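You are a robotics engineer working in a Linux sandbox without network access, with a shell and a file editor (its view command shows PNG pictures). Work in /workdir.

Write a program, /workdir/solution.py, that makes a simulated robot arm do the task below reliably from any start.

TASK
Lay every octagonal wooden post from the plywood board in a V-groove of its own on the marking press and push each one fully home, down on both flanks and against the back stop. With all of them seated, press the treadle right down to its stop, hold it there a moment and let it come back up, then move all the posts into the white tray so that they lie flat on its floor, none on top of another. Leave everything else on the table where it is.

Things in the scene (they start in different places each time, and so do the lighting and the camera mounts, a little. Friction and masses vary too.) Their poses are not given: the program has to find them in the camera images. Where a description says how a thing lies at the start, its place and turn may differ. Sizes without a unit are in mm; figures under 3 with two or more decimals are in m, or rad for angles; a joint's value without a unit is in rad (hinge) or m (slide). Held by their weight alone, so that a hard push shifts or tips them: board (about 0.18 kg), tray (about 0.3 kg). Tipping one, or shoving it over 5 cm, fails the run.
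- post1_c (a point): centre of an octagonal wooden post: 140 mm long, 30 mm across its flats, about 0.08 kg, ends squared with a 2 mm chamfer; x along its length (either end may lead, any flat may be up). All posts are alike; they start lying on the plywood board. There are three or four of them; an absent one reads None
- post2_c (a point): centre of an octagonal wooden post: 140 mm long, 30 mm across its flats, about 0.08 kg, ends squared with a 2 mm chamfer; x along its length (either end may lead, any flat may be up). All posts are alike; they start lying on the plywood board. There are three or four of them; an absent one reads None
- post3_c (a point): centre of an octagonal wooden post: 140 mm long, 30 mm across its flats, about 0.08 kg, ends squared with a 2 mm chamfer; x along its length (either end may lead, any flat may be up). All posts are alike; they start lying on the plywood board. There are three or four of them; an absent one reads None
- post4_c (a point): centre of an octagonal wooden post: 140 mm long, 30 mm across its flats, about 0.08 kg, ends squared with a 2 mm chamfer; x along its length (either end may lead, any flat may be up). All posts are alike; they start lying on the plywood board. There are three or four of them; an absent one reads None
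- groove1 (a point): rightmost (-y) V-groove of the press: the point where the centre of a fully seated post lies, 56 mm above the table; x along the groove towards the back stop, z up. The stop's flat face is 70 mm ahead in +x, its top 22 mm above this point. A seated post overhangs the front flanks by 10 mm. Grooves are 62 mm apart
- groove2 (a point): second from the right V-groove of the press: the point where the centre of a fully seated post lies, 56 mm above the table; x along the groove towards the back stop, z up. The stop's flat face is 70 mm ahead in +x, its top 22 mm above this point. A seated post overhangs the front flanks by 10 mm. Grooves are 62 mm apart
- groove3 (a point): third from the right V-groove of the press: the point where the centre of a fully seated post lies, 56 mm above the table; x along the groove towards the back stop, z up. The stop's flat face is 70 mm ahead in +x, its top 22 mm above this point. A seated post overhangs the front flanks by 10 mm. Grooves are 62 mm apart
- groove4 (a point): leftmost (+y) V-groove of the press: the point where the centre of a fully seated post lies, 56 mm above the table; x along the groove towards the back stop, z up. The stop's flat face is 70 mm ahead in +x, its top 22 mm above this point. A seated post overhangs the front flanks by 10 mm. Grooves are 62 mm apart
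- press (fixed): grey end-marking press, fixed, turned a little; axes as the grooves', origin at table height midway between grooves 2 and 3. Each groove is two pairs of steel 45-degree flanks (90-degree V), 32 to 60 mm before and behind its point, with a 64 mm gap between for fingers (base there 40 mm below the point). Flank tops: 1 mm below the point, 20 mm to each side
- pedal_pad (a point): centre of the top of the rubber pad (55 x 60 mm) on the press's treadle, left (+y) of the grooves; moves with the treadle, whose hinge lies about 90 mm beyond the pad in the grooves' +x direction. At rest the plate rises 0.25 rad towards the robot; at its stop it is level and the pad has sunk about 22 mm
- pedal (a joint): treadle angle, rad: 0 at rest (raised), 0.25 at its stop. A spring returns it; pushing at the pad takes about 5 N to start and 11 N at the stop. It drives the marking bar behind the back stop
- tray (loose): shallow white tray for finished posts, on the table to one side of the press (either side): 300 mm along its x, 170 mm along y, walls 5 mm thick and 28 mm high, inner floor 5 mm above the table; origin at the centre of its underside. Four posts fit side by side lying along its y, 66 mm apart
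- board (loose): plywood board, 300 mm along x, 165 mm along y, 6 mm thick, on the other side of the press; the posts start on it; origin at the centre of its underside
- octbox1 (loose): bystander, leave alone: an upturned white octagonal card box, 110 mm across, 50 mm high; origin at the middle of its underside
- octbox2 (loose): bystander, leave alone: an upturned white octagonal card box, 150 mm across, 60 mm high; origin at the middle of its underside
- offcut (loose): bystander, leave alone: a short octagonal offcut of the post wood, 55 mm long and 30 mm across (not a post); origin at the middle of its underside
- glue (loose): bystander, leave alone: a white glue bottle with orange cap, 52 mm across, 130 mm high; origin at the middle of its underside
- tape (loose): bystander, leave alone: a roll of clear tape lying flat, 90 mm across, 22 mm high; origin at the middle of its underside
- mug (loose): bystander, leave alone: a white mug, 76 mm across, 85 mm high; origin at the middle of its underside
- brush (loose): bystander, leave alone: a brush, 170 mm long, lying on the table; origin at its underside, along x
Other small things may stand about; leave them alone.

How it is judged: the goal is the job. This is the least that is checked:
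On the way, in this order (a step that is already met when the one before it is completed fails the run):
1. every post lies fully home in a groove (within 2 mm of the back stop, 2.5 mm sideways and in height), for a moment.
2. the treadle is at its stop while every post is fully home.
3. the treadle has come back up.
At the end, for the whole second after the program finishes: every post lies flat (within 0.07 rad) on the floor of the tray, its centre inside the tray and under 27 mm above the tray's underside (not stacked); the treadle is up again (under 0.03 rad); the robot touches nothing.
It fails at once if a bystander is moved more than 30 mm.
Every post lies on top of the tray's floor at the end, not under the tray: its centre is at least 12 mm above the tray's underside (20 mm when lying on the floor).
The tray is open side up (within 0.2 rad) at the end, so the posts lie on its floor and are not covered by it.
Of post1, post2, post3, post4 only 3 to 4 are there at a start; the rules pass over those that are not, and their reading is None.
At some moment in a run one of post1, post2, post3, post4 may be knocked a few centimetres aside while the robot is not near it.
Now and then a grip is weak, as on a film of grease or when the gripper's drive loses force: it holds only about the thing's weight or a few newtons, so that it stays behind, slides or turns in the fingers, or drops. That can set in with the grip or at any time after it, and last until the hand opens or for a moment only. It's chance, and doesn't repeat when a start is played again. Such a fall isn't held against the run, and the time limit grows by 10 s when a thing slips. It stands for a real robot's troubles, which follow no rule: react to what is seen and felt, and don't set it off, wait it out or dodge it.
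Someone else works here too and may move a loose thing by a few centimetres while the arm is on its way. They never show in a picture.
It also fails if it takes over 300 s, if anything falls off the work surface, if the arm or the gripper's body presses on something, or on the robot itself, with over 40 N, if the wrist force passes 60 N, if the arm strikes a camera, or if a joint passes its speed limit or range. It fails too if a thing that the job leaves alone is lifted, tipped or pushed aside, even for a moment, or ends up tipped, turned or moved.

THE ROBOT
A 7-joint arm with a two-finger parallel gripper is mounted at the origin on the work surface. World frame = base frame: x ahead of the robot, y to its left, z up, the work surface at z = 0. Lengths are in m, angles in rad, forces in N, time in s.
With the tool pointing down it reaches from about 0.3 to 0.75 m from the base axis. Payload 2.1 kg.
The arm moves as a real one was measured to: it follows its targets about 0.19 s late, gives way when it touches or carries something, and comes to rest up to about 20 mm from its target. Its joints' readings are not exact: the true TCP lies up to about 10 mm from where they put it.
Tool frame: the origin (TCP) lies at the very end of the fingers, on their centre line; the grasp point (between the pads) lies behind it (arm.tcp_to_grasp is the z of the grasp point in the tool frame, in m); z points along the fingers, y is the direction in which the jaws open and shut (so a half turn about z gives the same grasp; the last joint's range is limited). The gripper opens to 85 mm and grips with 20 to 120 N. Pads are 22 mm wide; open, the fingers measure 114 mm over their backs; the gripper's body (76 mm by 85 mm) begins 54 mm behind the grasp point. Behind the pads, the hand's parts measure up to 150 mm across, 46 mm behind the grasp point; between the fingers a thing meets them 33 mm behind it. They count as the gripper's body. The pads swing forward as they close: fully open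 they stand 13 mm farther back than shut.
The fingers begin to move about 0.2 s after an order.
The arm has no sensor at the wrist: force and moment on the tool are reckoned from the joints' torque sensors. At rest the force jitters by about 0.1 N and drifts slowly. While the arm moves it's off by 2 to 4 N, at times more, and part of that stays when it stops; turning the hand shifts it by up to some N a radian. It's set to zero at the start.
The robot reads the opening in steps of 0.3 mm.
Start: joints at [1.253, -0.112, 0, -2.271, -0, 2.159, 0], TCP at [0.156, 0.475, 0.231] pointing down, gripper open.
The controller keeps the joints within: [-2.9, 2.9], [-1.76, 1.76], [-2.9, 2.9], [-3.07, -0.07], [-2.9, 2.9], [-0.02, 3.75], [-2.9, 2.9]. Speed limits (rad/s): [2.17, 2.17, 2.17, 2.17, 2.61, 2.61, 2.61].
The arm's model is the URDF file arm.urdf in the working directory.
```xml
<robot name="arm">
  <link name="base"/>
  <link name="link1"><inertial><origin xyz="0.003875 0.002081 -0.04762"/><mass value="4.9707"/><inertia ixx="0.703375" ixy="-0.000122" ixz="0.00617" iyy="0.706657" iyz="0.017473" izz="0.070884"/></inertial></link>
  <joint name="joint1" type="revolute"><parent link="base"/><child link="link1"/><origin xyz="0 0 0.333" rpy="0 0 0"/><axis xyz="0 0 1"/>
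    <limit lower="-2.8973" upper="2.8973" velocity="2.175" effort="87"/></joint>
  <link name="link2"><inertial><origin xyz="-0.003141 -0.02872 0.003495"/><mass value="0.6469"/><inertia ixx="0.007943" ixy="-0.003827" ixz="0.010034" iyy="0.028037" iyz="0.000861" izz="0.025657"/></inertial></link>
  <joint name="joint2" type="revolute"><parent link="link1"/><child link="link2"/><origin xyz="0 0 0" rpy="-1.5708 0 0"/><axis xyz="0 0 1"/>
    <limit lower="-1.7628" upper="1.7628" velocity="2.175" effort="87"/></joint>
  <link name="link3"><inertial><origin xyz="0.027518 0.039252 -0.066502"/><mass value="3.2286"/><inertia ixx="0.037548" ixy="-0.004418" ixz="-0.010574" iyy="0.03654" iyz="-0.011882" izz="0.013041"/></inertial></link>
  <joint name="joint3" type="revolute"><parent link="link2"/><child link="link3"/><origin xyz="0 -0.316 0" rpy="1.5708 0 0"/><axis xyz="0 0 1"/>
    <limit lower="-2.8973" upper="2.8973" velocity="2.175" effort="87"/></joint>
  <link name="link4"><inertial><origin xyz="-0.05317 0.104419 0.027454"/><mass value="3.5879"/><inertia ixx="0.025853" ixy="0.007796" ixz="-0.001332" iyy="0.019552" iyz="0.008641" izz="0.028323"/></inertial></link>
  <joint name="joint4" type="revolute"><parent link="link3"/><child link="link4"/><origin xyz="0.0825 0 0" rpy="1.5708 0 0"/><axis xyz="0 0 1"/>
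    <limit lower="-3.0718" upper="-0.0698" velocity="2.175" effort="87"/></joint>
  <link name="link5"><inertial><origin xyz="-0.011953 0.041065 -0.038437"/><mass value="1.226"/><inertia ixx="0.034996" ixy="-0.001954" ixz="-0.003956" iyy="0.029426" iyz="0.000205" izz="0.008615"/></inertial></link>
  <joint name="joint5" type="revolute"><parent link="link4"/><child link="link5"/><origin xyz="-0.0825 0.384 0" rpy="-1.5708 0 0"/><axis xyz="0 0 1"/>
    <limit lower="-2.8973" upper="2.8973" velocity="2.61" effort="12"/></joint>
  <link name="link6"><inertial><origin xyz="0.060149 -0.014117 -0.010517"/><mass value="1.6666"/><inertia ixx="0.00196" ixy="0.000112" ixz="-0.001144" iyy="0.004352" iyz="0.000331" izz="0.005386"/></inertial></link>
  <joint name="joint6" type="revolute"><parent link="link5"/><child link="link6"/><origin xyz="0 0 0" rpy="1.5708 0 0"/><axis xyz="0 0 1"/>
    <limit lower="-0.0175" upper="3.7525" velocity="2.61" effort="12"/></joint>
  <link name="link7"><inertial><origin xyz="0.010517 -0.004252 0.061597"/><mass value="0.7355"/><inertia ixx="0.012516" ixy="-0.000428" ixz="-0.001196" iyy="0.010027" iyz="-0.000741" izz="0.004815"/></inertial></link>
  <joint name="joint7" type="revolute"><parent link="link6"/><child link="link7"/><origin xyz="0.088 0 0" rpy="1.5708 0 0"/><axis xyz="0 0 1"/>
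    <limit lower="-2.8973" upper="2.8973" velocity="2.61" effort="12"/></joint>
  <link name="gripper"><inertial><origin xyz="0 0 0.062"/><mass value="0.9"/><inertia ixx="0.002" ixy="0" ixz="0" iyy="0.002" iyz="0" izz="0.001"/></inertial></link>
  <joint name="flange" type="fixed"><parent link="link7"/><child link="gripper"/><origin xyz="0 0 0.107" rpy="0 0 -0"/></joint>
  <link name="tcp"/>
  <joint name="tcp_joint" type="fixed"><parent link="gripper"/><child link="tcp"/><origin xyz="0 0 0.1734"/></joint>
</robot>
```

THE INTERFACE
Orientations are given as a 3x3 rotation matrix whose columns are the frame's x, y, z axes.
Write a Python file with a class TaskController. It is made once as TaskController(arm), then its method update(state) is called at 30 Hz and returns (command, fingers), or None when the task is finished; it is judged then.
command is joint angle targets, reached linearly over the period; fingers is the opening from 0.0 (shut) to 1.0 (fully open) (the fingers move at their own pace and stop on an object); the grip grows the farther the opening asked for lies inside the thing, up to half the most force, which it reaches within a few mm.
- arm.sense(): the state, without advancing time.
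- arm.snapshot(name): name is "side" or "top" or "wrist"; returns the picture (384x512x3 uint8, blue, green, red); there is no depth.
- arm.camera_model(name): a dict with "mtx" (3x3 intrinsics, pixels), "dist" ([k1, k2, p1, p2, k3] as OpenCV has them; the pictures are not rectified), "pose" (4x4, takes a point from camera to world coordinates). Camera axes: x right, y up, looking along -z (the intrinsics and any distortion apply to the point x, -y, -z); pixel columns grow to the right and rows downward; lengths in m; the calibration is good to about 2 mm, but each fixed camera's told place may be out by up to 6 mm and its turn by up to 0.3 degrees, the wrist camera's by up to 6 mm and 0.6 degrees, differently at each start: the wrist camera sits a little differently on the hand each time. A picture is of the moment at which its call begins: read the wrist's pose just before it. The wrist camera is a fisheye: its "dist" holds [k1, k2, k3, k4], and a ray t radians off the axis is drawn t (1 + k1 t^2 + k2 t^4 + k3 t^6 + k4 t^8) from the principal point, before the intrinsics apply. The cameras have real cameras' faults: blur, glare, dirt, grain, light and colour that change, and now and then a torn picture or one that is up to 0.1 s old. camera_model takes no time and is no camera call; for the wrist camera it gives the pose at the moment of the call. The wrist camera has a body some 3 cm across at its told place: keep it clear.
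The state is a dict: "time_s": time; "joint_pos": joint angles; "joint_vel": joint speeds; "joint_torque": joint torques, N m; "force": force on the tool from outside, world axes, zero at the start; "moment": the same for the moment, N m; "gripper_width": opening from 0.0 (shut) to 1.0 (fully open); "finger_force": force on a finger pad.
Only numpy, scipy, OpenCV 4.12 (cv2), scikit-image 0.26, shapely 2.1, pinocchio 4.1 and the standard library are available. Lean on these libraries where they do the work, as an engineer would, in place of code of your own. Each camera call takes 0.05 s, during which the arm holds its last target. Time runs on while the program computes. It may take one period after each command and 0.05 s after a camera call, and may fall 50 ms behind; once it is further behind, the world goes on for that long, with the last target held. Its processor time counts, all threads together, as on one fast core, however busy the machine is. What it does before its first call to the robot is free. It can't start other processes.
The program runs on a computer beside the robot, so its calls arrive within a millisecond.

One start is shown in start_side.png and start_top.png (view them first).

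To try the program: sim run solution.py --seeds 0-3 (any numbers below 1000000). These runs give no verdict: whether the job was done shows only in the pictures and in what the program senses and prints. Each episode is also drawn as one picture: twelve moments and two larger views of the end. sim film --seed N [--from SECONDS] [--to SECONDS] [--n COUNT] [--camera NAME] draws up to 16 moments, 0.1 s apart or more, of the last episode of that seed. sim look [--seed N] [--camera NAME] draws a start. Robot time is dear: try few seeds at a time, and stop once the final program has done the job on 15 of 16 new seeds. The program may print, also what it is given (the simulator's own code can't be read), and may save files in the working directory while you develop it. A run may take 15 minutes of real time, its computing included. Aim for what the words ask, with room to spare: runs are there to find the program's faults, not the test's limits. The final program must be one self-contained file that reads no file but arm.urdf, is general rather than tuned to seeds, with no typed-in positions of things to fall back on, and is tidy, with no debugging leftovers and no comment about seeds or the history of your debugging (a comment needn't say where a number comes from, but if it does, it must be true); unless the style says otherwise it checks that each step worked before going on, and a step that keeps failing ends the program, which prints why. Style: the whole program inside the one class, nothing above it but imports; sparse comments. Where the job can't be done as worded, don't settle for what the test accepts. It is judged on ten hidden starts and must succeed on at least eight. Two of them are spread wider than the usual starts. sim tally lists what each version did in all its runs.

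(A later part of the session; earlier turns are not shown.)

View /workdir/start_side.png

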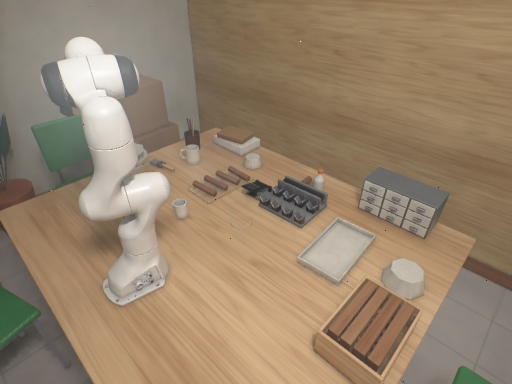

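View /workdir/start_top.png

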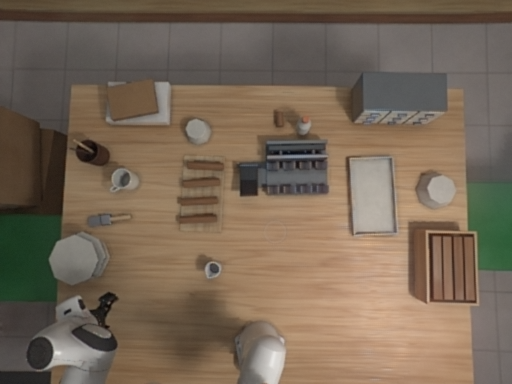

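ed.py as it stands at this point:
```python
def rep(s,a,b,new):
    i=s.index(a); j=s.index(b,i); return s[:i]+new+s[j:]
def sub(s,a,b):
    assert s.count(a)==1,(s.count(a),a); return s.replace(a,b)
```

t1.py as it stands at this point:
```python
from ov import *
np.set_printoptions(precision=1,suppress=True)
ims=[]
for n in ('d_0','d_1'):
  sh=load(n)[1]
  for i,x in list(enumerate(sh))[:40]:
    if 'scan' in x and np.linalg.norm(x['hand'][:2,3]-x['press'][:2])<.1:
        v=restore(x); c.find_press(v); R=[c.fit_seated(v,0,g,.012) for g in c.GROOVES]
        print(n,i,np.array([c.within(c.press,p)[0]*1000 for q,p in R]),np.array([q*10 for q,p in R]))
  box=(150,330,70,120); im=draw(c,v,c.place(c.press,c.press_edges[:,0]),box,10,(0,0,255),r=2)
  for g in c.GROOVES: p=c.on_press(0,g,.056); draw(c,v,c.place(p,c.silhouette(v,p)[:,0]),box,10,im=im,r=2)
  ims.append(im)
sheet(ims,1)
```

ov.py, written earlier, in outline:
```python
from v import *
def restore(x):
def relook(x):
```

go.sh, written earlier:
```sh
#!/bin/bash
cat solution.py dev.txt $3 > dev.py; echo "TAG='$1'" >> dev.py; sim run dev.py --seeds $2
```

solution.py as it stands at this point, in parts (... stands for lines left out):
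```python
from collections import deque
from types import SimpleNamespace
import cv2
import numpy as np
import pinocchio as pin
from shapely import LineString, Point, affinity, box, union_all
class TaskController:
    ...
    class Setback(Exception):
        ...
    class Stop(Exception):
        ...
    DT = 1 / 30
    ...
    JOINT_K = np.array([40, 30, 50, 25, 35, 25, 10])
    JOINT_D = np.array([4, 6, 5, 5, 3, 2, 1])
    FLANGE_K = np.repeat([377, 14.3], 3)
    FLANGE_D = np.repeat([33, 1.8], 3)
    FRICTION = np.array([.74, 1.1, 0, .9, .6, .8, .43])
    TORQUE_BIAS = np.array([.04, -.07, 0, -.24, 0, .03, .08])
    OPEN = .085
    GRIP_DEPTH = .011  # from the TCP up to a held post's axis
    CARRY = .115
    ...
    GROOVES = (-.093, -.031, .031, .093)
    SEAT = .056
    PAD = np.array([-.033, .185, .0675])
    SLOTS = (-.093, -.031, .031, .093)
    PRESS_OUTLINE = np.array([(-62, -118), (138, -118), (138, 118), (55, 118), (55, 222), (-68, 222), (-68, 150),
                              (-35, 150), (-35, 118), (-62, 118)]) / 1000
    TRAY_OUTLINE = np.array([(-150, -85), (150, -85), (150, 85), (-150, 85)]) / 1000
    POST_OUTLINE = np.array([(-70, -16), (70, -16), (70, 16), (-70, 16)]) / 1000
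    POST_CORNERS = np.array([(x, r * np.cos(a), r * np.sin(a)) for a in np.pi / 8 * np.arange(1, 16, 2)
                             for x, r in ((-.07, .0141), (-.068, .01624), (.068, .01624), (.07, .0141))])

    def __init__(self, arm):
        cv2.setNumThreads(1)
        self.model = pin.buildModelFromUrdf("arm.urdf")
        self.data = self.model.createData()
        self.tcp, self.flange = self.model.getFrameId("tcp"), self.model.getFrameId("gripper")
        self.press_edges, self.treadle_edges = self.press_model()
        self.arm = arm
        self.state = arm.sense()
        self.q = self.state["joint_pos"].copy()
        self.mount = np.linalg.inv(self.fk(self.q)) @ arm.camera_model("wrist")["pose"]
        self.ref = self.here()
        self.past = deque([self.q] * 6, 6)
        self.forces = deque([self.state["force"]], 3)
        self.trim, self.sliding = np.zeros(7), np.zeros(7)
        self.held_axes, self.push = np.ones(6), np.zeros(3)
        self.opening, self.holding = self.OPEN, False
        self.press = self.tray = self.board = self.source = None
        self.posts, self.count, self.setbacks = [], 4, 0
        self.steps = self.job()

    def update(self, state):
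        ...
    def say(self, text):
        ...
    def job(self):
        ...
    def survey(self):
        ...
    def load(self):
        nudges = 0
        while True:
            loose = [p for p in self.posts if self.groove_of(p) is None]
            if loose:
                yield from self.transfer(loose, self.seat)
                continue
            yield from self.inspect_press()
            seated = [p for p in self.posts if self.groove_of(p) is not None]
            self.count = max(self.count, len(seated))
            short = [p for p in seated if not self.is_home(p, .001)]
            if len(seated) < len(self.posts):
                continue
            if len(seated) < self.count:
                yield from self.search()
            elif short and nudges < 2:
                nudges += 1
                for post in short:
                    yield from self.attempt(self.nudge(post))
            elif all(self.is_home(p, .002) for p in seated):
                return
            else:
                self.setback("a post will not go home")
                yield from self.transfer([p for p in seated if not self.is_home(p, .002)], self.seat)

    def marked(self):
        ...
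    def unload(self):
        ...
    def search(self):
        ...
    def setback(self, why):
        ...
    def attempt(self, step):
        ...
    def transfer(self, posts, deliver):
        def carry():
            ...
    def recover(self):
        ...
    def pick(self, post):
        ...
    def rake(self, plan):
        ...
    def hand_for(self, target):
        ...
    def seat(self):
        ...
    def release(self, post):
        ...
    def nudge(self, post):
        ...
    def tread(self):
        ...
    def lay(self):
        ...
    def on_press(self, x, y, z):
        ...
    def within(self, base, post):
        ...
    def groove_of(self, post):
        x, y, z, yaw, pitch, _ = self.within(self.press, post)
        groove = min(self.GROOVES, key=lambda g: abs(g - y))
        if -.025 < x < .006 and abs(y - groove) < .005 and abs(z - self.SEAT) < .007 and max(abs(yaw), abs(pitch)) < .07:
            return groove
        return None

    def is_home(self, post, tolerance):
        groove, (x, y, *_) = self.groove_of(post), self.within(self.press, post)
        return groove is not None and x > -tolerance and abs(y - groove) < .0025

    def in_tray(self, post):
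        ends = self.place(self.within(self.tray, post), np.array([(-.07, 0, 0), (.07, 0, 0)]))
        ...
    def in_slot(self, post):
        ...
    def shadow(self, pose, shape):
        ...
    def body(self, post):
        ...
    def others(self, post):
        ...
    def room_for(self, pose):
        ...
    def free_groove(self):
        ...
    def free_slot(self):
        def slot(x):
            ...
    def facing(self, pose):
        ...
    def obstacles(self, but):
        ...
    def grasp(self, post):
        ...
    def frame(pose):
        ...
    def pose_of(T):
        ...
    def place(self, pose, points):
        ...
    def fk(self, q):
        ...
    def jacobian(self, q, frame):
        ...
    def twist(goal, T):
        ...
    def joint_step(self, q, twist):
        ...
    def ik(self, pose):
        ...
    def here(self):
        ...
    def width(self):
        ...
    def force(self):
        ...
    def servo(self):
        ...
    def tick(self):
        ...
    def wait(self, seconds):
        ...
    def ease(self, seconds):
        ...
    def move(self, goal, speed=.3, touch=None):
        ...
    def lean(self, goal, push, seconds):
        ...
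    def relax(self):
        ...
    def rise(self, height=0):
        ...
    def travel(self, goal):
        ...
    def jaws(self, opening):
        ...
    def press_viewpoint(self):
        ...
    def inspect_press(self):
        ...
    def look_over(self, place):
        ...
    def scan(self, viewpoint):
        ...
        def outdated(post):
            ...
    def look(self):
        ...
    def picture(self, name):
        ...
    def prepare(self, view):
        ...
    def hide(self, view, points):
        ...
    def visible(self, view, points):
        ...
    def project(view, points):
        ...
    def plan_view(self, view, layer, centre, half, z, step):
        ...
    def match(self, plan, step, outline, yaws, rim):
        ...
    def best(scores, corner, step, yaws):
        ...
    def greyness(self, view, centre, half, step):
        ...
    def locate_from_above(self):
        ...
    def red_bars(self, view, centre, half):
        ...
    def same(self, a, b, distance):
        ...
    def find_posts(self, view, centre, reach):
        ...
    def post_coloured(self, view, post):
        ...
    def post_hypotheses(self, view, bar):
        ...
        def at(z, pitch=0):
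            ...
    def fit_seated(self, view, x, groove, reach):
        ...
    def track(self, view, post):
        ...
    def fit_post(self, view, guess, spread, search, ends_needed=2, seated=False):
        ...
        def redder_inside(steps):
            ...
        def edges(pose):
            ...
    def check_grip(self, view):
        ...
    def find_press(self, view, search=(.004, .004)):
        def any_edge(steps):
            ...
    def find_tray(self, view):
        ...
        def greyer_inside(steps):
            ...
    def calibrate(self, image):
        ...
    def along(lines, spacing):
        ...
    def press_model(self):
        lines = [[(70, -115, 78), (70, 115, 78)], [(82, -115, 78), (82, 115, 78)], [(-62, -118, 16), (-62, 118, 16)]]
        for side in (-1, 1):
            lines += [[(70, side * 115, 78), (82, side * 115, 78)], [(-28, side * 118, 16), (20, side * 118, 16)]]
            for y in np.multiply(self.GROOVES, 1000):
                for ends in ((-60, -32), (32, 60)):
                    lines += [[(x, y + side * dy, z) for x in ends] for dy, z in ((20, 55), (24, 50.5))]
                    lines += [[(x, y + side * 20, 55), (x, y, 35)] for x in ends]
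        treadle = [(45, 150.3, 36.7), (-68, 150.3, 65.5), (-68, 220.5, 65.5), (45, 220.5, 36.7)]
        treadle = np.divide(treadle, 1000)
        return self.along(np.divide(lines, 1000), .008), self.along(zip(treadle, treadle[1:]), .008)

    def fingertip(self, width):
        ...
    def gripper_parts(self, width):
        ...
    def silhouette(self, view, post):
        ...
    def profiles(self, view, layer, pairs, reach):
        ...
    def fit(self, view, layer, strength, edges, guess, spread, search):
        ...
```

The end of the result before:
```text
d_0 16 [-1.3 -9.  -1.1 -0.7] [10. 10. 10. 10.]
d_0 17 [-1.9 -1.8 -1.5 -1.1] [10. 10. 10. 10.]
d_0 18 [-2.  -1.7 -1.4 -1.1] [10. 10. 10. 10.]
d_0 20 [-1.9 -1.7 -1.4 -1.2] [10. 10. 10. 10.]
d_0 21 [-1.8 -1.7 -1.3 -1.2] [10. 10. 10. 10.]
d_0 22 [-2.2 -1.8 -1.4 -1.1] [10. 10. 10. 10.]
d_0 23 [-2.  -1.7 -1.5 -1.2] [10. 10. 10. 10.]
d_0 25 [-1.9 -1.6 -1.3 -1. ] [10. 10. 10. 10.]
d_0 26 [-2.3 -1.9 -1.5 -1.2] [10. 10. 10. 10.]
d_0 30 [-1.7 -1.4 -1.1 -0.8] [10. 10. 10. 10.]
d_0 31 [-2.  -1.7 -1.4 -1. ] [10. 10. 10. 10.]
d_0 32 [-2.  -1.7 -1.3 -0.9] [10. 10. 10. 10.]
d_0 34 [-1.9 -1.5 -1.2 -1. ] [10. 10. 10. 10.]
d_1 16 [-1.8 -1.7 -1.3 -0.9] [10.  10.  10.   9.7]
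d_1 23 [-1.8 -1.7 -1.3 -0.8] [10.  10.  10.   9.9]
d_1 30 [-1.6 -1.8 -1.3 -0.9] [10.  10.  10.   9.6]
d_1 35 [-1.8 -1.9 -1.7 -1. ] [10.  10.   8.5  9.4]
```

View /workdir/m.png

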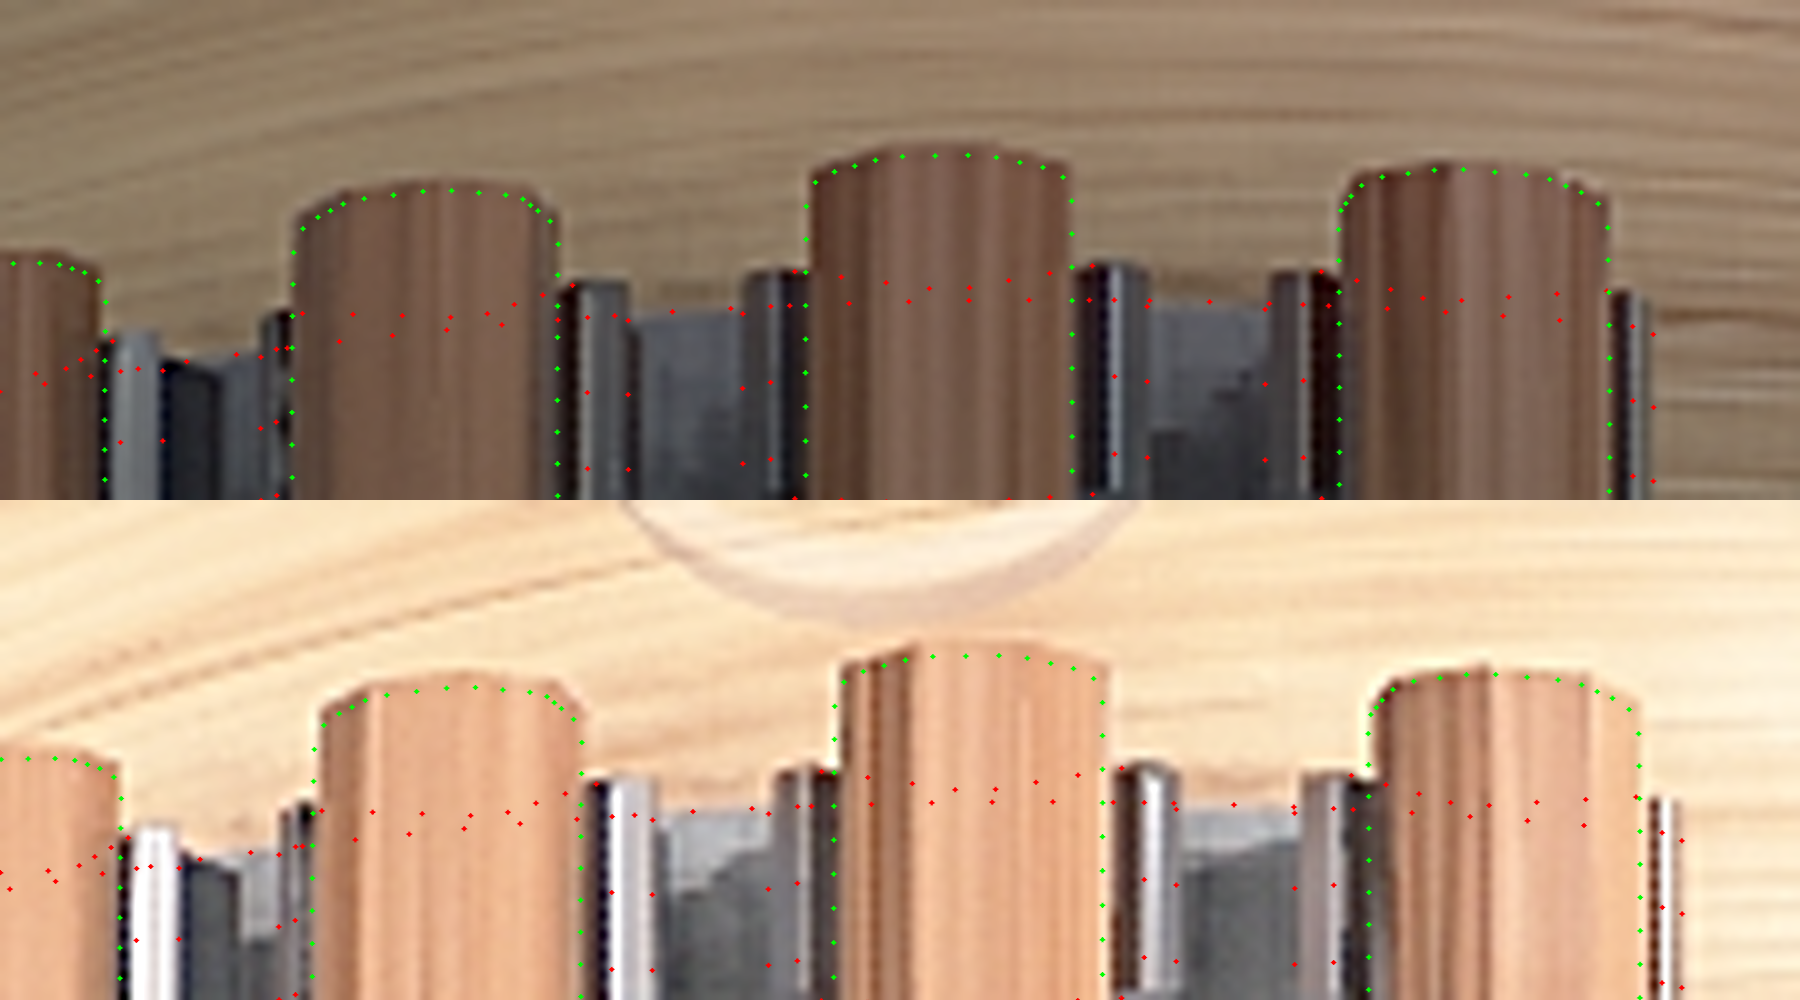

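```bash
cd /workdir; python3 - <<'E'
from ed import *
s=open('solution.py').read()
s=rep(s,"    POST_CORNERS =","    def __init__",'''    POST_CORNERS = np.array([(x, .01624 * np.cos(a), .01624 * np.sin(a))
                             for x in (-.07, .07) for a in np.pi / 8 * np.arange(1, 16, 2)])

''')
s=sub(s,"> .0679","> .0699")
s=sub(s,"                    lines += [[(x, y + side * 20, 55), (x, y, 35)] for x in ends]\n","                    lines += [[(x, y + side * 20, 55), (x, y, 35)] for x in ends]\n                lines += [[(-60, y + side * dy, 75 - dy) for dy in facet] for facet in ((20, 22), (22, 24))]\n")
open('solution.py','w').write(s)
E
python3 t1.py; cat > t2.py <<'E'
from ov import *
np.set_printoptions(precision=2,suppress=True)
# mean residual per model line, in mm-ish pixels
acc={}
E=np.concatenate([c.treadle_edges,c.press_edges]); R=[]
for n in ('d_0','d_1'):
  sh=load(n)[1]
  for i,x in list(enumerate(sh))[:40]:
    if i==2 or 'scan' in x and np.linalg.norm(x['hand'][:2,3]-x['press'][:2])<.1:
        v=restore(x); c.find_press(v,(.02,.02,.006,.06)); 
        for p in c.posts: c.hide(v,c.place(p,c.POST_CORNERS*1.06))
        uv,nm,off,st=c.profiles(v,v.tones,c.place(c.press,E),2); s=np.linalg.norm(st,axis=2)**4; r=(s*off).sum(1)/s.sum(1)
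        r[~c.visible(v,c.place(c.press,E[:,0]))]=np.nan; R.append(r*np.sign(nm[:,1]))
r=np.nanmedian(R,0); P=E[:,0]*1000; d=E[:,1]-E[:,0]; cross=np.abs(d[:,0])<1e-6
for x in np.unique(P[cross,0].round()):
    m=cross&(P[:,0].round()==x); print(x,[np.nanmedian(r[m&(P[:,1]>a)&(P[:,1]<a+62)]).round(2).item() for a in (-124,-62,0,62,150)])
E
python3 t2.py 2>/dev/null
```

```text
d_0 16 [-0.8 -8.2 -0.6 -0.2] [10. 10. 10. 10.]
d_0 17 [-1.1 -0.8 -0.8 -0.4] [10. 10. 10. 10.]
d_0 18 [-1.2 -0.8 -0.7 -0.4] [10. 10. 10. 10.]
d_0 20 [-1.1 -0.7 -0.7 -0.4] [10. 10. 10. 10.]
d_0 21 [-1.2 -0.9 -0.7 -0.6] [10. 10. 10. 10.]
d_0 22 [-1.3 -0.9 -0.8 -0.4] [10. 10. 10. 10.]
d_0 23 [-1.1 -0.8 -0.8 -0.5] [10. 10. 10. 10.]
d_0 25 [-1.1 -0.7 -0.7 -0.3] [10. 10. 10. 10.]
d_0 26 [-1.3 -0.9 -0.8 -0.4] [10. 10. 10. 10.]
d_0 30 [-1.1 -0.6 -0.6 -0.2] [10. 10. 10. 10.]
d_0 31 [-1.2 -0.8 -0.8 -0.3] [10. 10. 10. 10.]
d_0 32 [-1.2 -0.7 -0.6 -0.2] [10. 10. 10. 10.]
d_0 34 [-1.1 -0.7 -0.6 -0.3] [10. 10. 10. 10.]
d_1 16 [-1.  -0.9 -0.7 -0.2] [10.  10.  10.   9.9]
d_1 23 [-1.  -0.9 -0.7 -0.1] [10.  10.  10.   9.9]
d_1 30 [-0.8 -0.9 -0.7 -0.2] [10.  10.  10.   9.6]
d_1 35 [-0.9 -0.9 -1.  -0.2] [10.  10.   8.6  9.7]
-68.0 [nan, nan, nan, nan, 0.31]
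-62.0 [-0.5, -0.92, -1.08, -0.62, nan]
-60.0 [0.17, 0.04, 0.14, 0.38, nan]
-32.0 [-0.11, -0.03, 0.14, 0.18, nan]
32.0 [-0.44, -1.14, -1.3, -1.45, nan]
60.0 [0.35, 0.32, 0.35, 0.32, nan]
70.0 [0.48, 0.29, 0.09, -0.01, nan]
82.0 [-0.11, -0.07, -0.13, -0.46, nan]
```

```bash
cd /workdir; python3 - <<'E'
from ed import *
s=open('solution.py').read()
s=sub(s,"self.is_home(p, .001)","self.is_home(p, .0016)")
s=s.replace("self.is_home(p, .002)","self.is_home(p)").replace("def is_home(self, post, tolerance):","def is_home(self, post, tolerance=.0024):")
open('solution.py','w').write(s)
E
./go.sh e 0-2; cut -c1-175 d/e_0.txt | tail -62
```

```text
seed 0: ran (298.62 s, 6.83 s of it while the program computed)
  peaks (forces smoothed over 0.04 s; joint_speed as a share of its limit): {'wrist_N': 29.1, 'joint_speed': 0.56}; upsets: ['post1 knocked at 77.6 s']
  printed:
      6.2 s  4 posts found
     61.2 s  treadle down 21.2 mm under 27.9 N, the last 7 N moved it 0.3 mm
     81.6 s  the post slipped from the fingers
    103.8 s  the wrist camera cannot make out the tray
    130.4 s  the wrist camera cannot make out the tray
    147.1 s  the wrist camera cannot make out the tray
    163.8 s  the wrist camera cannot make out the tray
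    180.5 s  the wrist camera cannot make out the tray
    197.2 s  the wrist camera cannot make out the tray
    213.9 s  the wrist camera cannot make out the tray
    230.7 s  the wrist camera cannot make out the tray
    247.3 s  the wrist camera cannot make out the tray
    264.0 s  the wrist camera cannot make out the tray
    280.6 s  the wrist camera cannot make out the tray
    297.0 s  stopped: out of time
    saved e_2
seed 1: ran (115.31 s, 1.41 s of it while the program computed)
  peaks (forces smoothed over 0.04 s; joint_speed as a share of its limit): {'wrist_N': 30.5, 'joint_speed': 0.61}; upsets: ['post3 knocked at 44.2 s']
  printed:
      5.5 s  4 posts found
     55.0 s  nudge [-8.  31.3 56.  -1.2 -0.1 -0. ]
     67.5 s  treadle down 22.2 mm under 29.8 N, the last 7 N moved it 0.2 mm
    113.6 s  done: 4 posts marked and in the tray
    saved e_0
seed 2: ran (128.12 s, 2.12 s of it while the program computed)
  peaks (forces smoothed over 0.04 s; joint_speed as a share of its limit): {'wrist_N': 28.06, 'joint_speed': 0.53}; upsets: ['tray was moved 19 mm at 13.0 s', 'post4 knocked at 58.8 s']
  printed:
      5.8 s  4 posts found
     60.7 s  treadle down 23.6 mm under 27.9 N, the last 7 N moved it 0.3 mm
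     65.2 s  nudge [ -8.9 -30.9  56.    0.9  -0.1   0. ]
     78.0 s  treadle down 23.5 mm under 28.6 N, the last 7 N moved it 0.3 mm
    126.4 s  done: 4 posts marked and in the tray
    saved e_1
seed 0 drawn, picture: /workdir/pics/film_13_0.png
seed 1 drawn, picture: /workdir/pics/film_13_1.png
seed 2 drawn, picture: /workdir/pics/film_13_2.png
3 run
  2.9 mount [-0.8 -3.2  3.5]
  5.5 look#3 at [ 357.5  372.   170.  1570.8    0. ] press [439.6 -72.5   0.9 -83.   -0.2  -2. ] tray [ 390. -310.    0.    0.] False grip  known 0
  5.5       loose [ 293.   312.1   19.7 1505.3   -0.3] q 0.96
  5.5       loose [ 369.9  318.7   20.9 1630.9   -0.6] q 0.96
  5.5       loose [ 441.7  306.3   21.4 1552.8   -0.4] q 0.96
  5.5       loose [ 510.5  321.    22.4 1619.5   -0.5] q 0.96
  5.5 SAY 4 posts found
  8.1 look#4 at [ 510.5  321.    58.4 1619.5   -0.5] press [439.6 -72.5   0.9 -83.   -0.2  -2. ] tray [ 390. -310.    0.    0.] False grip  known 4
  8.1       loose [ 510.1  323.5   21.3 1624.1   -1.4]
 13.6 look#6 at [ 427.2 -163.7   97.7  -86.6    0. ] press [441.3 -74.2   0.1 -79.6  -0.    1.5] tray [ 395.5 -326.4    4.   -12.1] True grip [-1.  -1.   9.1  3.5 -0.1] known 
 20.5 look#7 at [ 369.9  318.7   56.9 1630.9   -0.6] press [441.3 -74.2   0.1 -79.6  -0.    1.5] tray [ 395.5 -326.4    4.   -12.1] False grip  known 4
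 20.5       loose [ 369.5  318.9   20.2 1632.7   -1.5]
 26.0 look#9 at [ 434.2 -103.9   96.6  -82.3    0. ] press [440.1 -73.9   1.3 -80.8   1.    0.5] tray [ 395.5 -326.4    4.   -12.1] False grip [-0.8 -1.3  9.1  3.5 -1.5] known
 32.7 look#10 at [ 441.7  306.3   57.4 1552.8   -0.4] press [440.1 -73.9   1.3 -80.8   1.    0.5] tray [ 395.5 -326.4    4.   -12.1] False grip  known 4
 32.7       loose [ 440.8  307.9   20.6 1560.6   -1.7]
 38.0 look#12 at [437.6 -41.5  98.  -85.3   0. ] press [438.9 -73.2   1.5 -82.6  -1.1   0.2] tray [ 395.5 -326.4    4.   -12.1] False grip [-0.3 -1.5  9.3  1.7  0.1] known 3
 44.7 look#13 at [ 293.   312.1   55.7 1505.3   -0.3] press [438.9 -73.2   1.5 -82.6  -1.1   0.2] tray [ 395.5 -326.4    4.   -12.1] False grip  known 4
 44.7       loose [ 291.1  311.3   19.3 1504.    -1.5]
 49.9 look#15 at [441.5  20.8  97.7 -83.8   0. ] press [437.6 -72.3   1.7 -83.2  -1.2  -0.5] tray [ 395.5 -326.4    4.   -12.1] False grip [-0.6 -1.1 10.  -0.4  5.1] known 3
 55.0 look#16 at [498.9 -57.3 151.7 -83.2   0. ] press [439.9 -72.4  -0.1 -81.3  -0.    0.4] tray [ 395.5 -326.4    4.   -12.1] False grip  known 4
 55.0       groove [-0.6 -0.5  0.  -2.7 -0.2] q 1.15
 55.0       groove [-8.   0.3  0.  -1.2 -0.1] q 1.15
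 55.0       groove [-0.   0.6 -0.   0.4 -0.1] q 1.15
 55.0       groove [-1.  -0.5  0.1 -2.8 -0.3] q 1.14
 55.0 SAY nudge [-8.  31.3 56.  -1.2 -0.1 -0. ]
 61.9 look#17 at [501.3 -57.4 149.9 -81.3   0. ] press [440.  -72.1  -0.3 -81.6   0.2   0.6] tray [ 395.5 -326.4    4.   -12.1] False grip  known 4
 61.9       groove [-0.5 -0.1  0.  -2.4 -0.1] q 1.15
 61.9       groove [-0.3  0.5 -0.   0.8 -0.1] q 1.15
 61.9       groove [-1.1 -0.8  0.1 -1.9 -0.3] q 1.15
 61.9       groove [-0.7 -0.5  0.1 -3.6 -0.3] q 1.14
 67.5 SAY treadle down 22.2 mm under 29.8 N, the last 7 N moved it 0.2 mm
 70.8 look#18 at [501.4 -57.2 149.7 -81.6   0. ] press [440.  -72.2  -0.3 -81.9   0.1   0.7] tray [ 395.5 -326.4    4.   -12.1] False grip  known 4
 70.8       groove [-0.7 -0.6  0.1 -3.2 -0.2] q 1.15
 70.8       groove [-0.6  0.1  0.  -0.9 -0.1] q 1.15
 70.8       groove [-0.4  0.5 -0.   1.1 -0.1] q 1.15
 70.8       groove [-1.  -0.8  0.1 -2.8 -0.4] q 1.15
 73.1 look#19 at [ 431.3 -165.6   91.7  -84.7   -0.3] press [440.8 -74.2   0.6 -81.3   0.3   1.4] tray [ 395.5 -326.4    4.   -12.1] False grip  known 4
 73.1       groove [ 1.1  0.2 -0.1  1.4 -0.2]
 78.4 look#21 at [  303.   -325.2    61.5 -1580.5    -0. ] press [440.8 -74.2   0.6 -81.3   0.3   1.4] tray [ 395.4 -332.     1.5   -5.1] True grip [ 0.  -1.2  9.8 -1.1 -6.7] 
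 83.5 look#22 at [ 436.7 -103.6   91.7  -85.1   -0.2] press [440.  -73.4   1.4 -81.8  -0.2   1.6] tray [ 395.4 -332.     1.5   -5.1] False grip  known 4
 83.5       groove [ 0.7 -0.2 -0.1 -2.1 -0.2]
 88.8 look#24 at [  364.8  -331.2    66.2 -1576.9     0. ] press [440.  -73.4   1.4 -81.8  -0.2   1.6] tray [ 395.4 -330.6    1.2   -5.1] True grip [ 0.7 -1.1 10.   5.5 -3.1] 
 93.8 look#25 at [442.  -41.2  91.7 -82.7  -0. ] press [438.6 -72.8   1.1 -83.4  -1.4   0.5] tray [ 395.4 -330.6    1.2   -5.1] False grip  known 4
 93.8       groove [ 0.6  0.1 -0.   0.1 -0.2]
 99.0 look#27 at [  426.8  -329.6    65.5 -1575.6    -0. ] press [438.6 -72.8   1.1 -83.4  -1.4   0.5] tray [ 395.5 -329.     1.1   -4.1] True grip [ 1.2 -1.  10.4  4.4 -1.8] 
104.3 look#28 at [447.3  21.   91.7 -80.7  -0.1] press [437.3 -71.9   1.9 -83.9  -2.4  -2.7] tray [ 395.5 -329.     1.1   -4.1] False grip  known 4
104.3       groove [ 0.5 -0.1 -0.   0.5 -0.1]
109.6 look#30 at [  488.8  -328.     65.2 -1575.7     0. ] press [437.3 -71.9   1.9 -83.9  -2.4  -2.7] tray [ 395.4 -327.5    1.4   -4.6] True grip [ 1.2 -0.9 10.9  5.9 -1.3] 
113.6 look#31 at [  395.4  -377.5   170.  -1570.8     0. ] press [437.3 -71.9   1.9 -83.9  -2.4  -2.7] tray [ 395.8 -331.3    1.4   -5.9] True grip  known 4
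113.6       tray [ -28.3    0.4   19.2 1563.9    0.1] q 0.96
113.6       tray [  33.7    1.6   22.2 1569.     0.2] q 0.96
113.6       tray [ -93.6   -0.3   16.4 1564.4    0.6] q 0.92
113.6       tray [  96.2    1.    20.  1570.6    0.3] q 0.89
113.6 SAY done: 4 posts marked and in the tray
```

View /workdir/pics/film_13_1.png

```bash
cd /workdir; awk '$1>60 && $1<135' d/e_2.txt | cut -c1-190; python3 ov.py e_2 20,21,22,23,25,26,27,28,29 n
```

View /workdir/m.png

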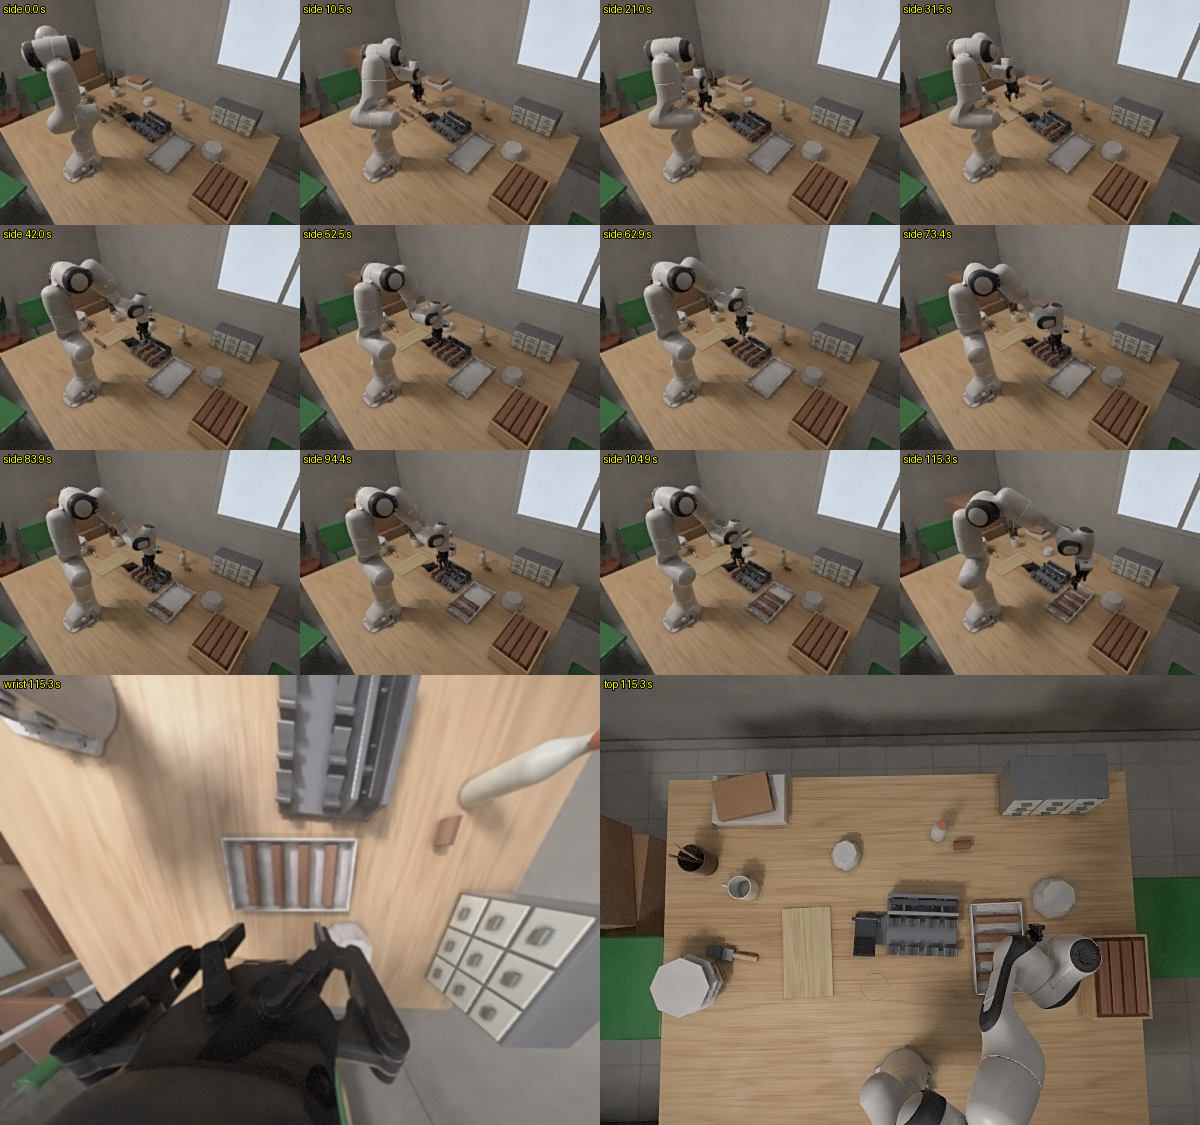

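```text
 61.2 SAY treadle down 21.2 mm under 27.9 N, the last 7 N moved it 0.3 mm
 64.5 look#17 at [ 639.2 -116.9  150.6 -174.7    0. ] press [ 576.5 -126.9    0.6 -173.5    0.5   -3.7] tray [ 515. -370.    0.  -60.] False grip  known 4
 64.5       groove [-1.   0.5  0.  -0.1 -0. ] q 1.15
 64.5       groove [-1.  -0.1  0.  -3.1 -0.3] q 1.15
 64.5       groove [-1.2 -0.7  0.1 -3.1 -0.4] q 1.15
 64.5       groove [-0.4  0.8  0.   1.3 -0.2] q 1.12
 66.6 look#18 at [ 581.   -95.5   92.5 -173.6    0.5] press [ 575.3 -126.8    1.6 -173.    -1.    -2.9] tray [ 515. -370.    0.  -60.] False grip  known 4
 66.6       groove [ 0.3  0.5  0.1  0.3 -0.1]
 71.8 look#20 at [  422.8  -364.1    57.4 -1631.9     0. ] press [ 575.3 -126.8    1.6 -173.    -1.    -2.9] tray [ 510.4 -385.     1.8  -87.9] True grip [ 0.6 -0.5 10.5  0.8 -2.5] known 3
 74.1 look#21 at [  418.3  -376.2    59.2 -1659.4     0. ] press [ 575.3 -126.8    1.6 -173.    -1.    -2.9] tray [ 510.5 -385.4    1.6  -87.3] True grip [ 0.8 -0.5 10.4  0.5 -3.9] known 3
 79.3 look#22 at [ 592.4  -34.3   92.3 -172.1    0.4] press [ 574.  -126.     3.6 -172.5   -1.7   -7.2] tray [ 510.5 -385.4    1.6  -87.3] False grip  known 4
 79.3       groove [ 0.3  0.5 -0.   1.6 -0.1]
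 81.6 SAY the post slipped from the fingers
 83.5 look#23 at [ 636.5 -115.5  153.6 -172.5    0. ] press [ 576.4 -126.6    1.  -172.1   -0.1   -3.7] tray [ 510.5 -385.4    1.6  -87.3] False grip  known 3
 83.5       groove [-0.8 -0.3  0.  -2.2 -0.2] q 1.15
 83.5       groove [-1.  -0.7  0.1 -2.5 -0.3] q 1.15
 83.5       groove [-0.1  0.3  0.   0.5 -0.1] q 1.11
 83.5       loose [ 394.2 -315.8   44.4 1359.5 -166.5] q 0.63
 85.8 look#24 at [ 559.4 -218.6   93.4 -174.7   -0.4] press [ 577.7 -127.8    0.1 -170.7   -0.3   -1.3] tray [ 510.5 -385.4    1.6  -87.3] False grip  known 4
 85.8       groove [ 0.   0.4  0.1 -0.7 -0. ]
 91.0 look#26 at [  479.8  -382.6    65.6 -1657.      0. ] press [ 577.7 -127.8    0.1 -170.7   -0.3   -1.3] tray [ 509.3 -383.8    2.   -88.3] True grip [ 0.6 -0.4 10.2  1.8 -4.6] known 3
 96.2 look#27 at [ 570.3 -157.1   93.1 -174.3   -0.3] press [ 576.5 -127.4    1.5 -170.9   -0.9   -3.2] tray [ 509.3 -383.8    2.   -88.3] False grip  known 4
 96.2       groove [ 0.3  0.4 -0.  -1.9 -0.1]
101.4 look#29 at [  540.5  -386.6    66.7 -1657.1    -0. ] press [ 576.5 -127.4    1.5 -170.9   -0.9   -3.2] tray [ 556.9 -386.3    0.9  -88.4] True grip [ 0.6 -0.5 10.4  2.5 -0.8] known 3
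103.8 look#30 at [  588.4  -388.5    65.6 -1661.7     0. ] press [ 576.5 -127.4    1.5 -170.9   -0.9   -3.2] tray [ 556.9 -386.3    0.9  -88.4] False grip [ 0.6 -0.5  9.9  1.9 -4. ] known 3
103.8 SAY the wrist camera cannot make out the tray
109.9 look#31 at [ 639.  -117.4  151.5 -170.9    0. ] press [ 576.3 -126.9    1.6 -173.2   -0.5   -6.8] tray [ 556.9 -386.3    0.9  -88.4] False grip  known 3
109.9       groove [-0.8  0.1 -0.  -1.6 -0.2] q 1.15
109.9       groove [-0.   0.7  0.1  1.9 -0.1] q 1.09
112.1 look#32 at [  588.4  -438.5   170.  -1570.8     0. ] press [ 576.3 -126.9    1.6 -173.2   -0.5   -6.8] tray [ 509.6 -382.4    3.3  -89.2] True grip  known 4
112.1       tray [-125.9    2.4   25.2 1560.4   -1.7] q 0.96
112.1       tray [ -30.2    0.3   19.3 1566.4   -0.6] q 0.96
114.8 look#33 at [ 570.2 -156.8   93.7 -174.9   -0.7] press [ 576.5 -127.5    1.5 -171.1   -0.3   -2.9] tray [ 509.6 -382.4    3.3  -89.2] False grip  known 5
114.8       groove [ 0.   0.3 -0.  -1.1 -0.1]
120.0 look#35 at [  540.7  -385.3    67.  -1660.9     0. ] press [ 576.5 -127.5    1.5 -171.1   -0.3   -2.9] tray [ 509.3 -382.2    2.8  -88.3] True grip [ 0.4 -0.5 10.6  3.1 -0.4] known 4
125.1 look#36 at [ 592.4  -34.2   93.  -171.3   -0.6] press [ 574.  -126.     3.6 -173.3   -3.4   -7.2] tray [ 509.3 -382.2    2.8  -88.3] False grip  known 5
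125.1       groove [ 0.5  0.5 -0.  -1.  -0. ]
130.4 look#38 at [  601.9  -389.8    67.3 -1659.9     0. ] press [ 574.  -126.     3.6 -173.3   -3.4   -7.2] tray [ 509.3 -382.2    2.8  -88.3] False grip [ 1.4 -0.3 10.5  5.4 -0.9] known 4
130.4 SAY the wrist camera cannot make out the tray
```

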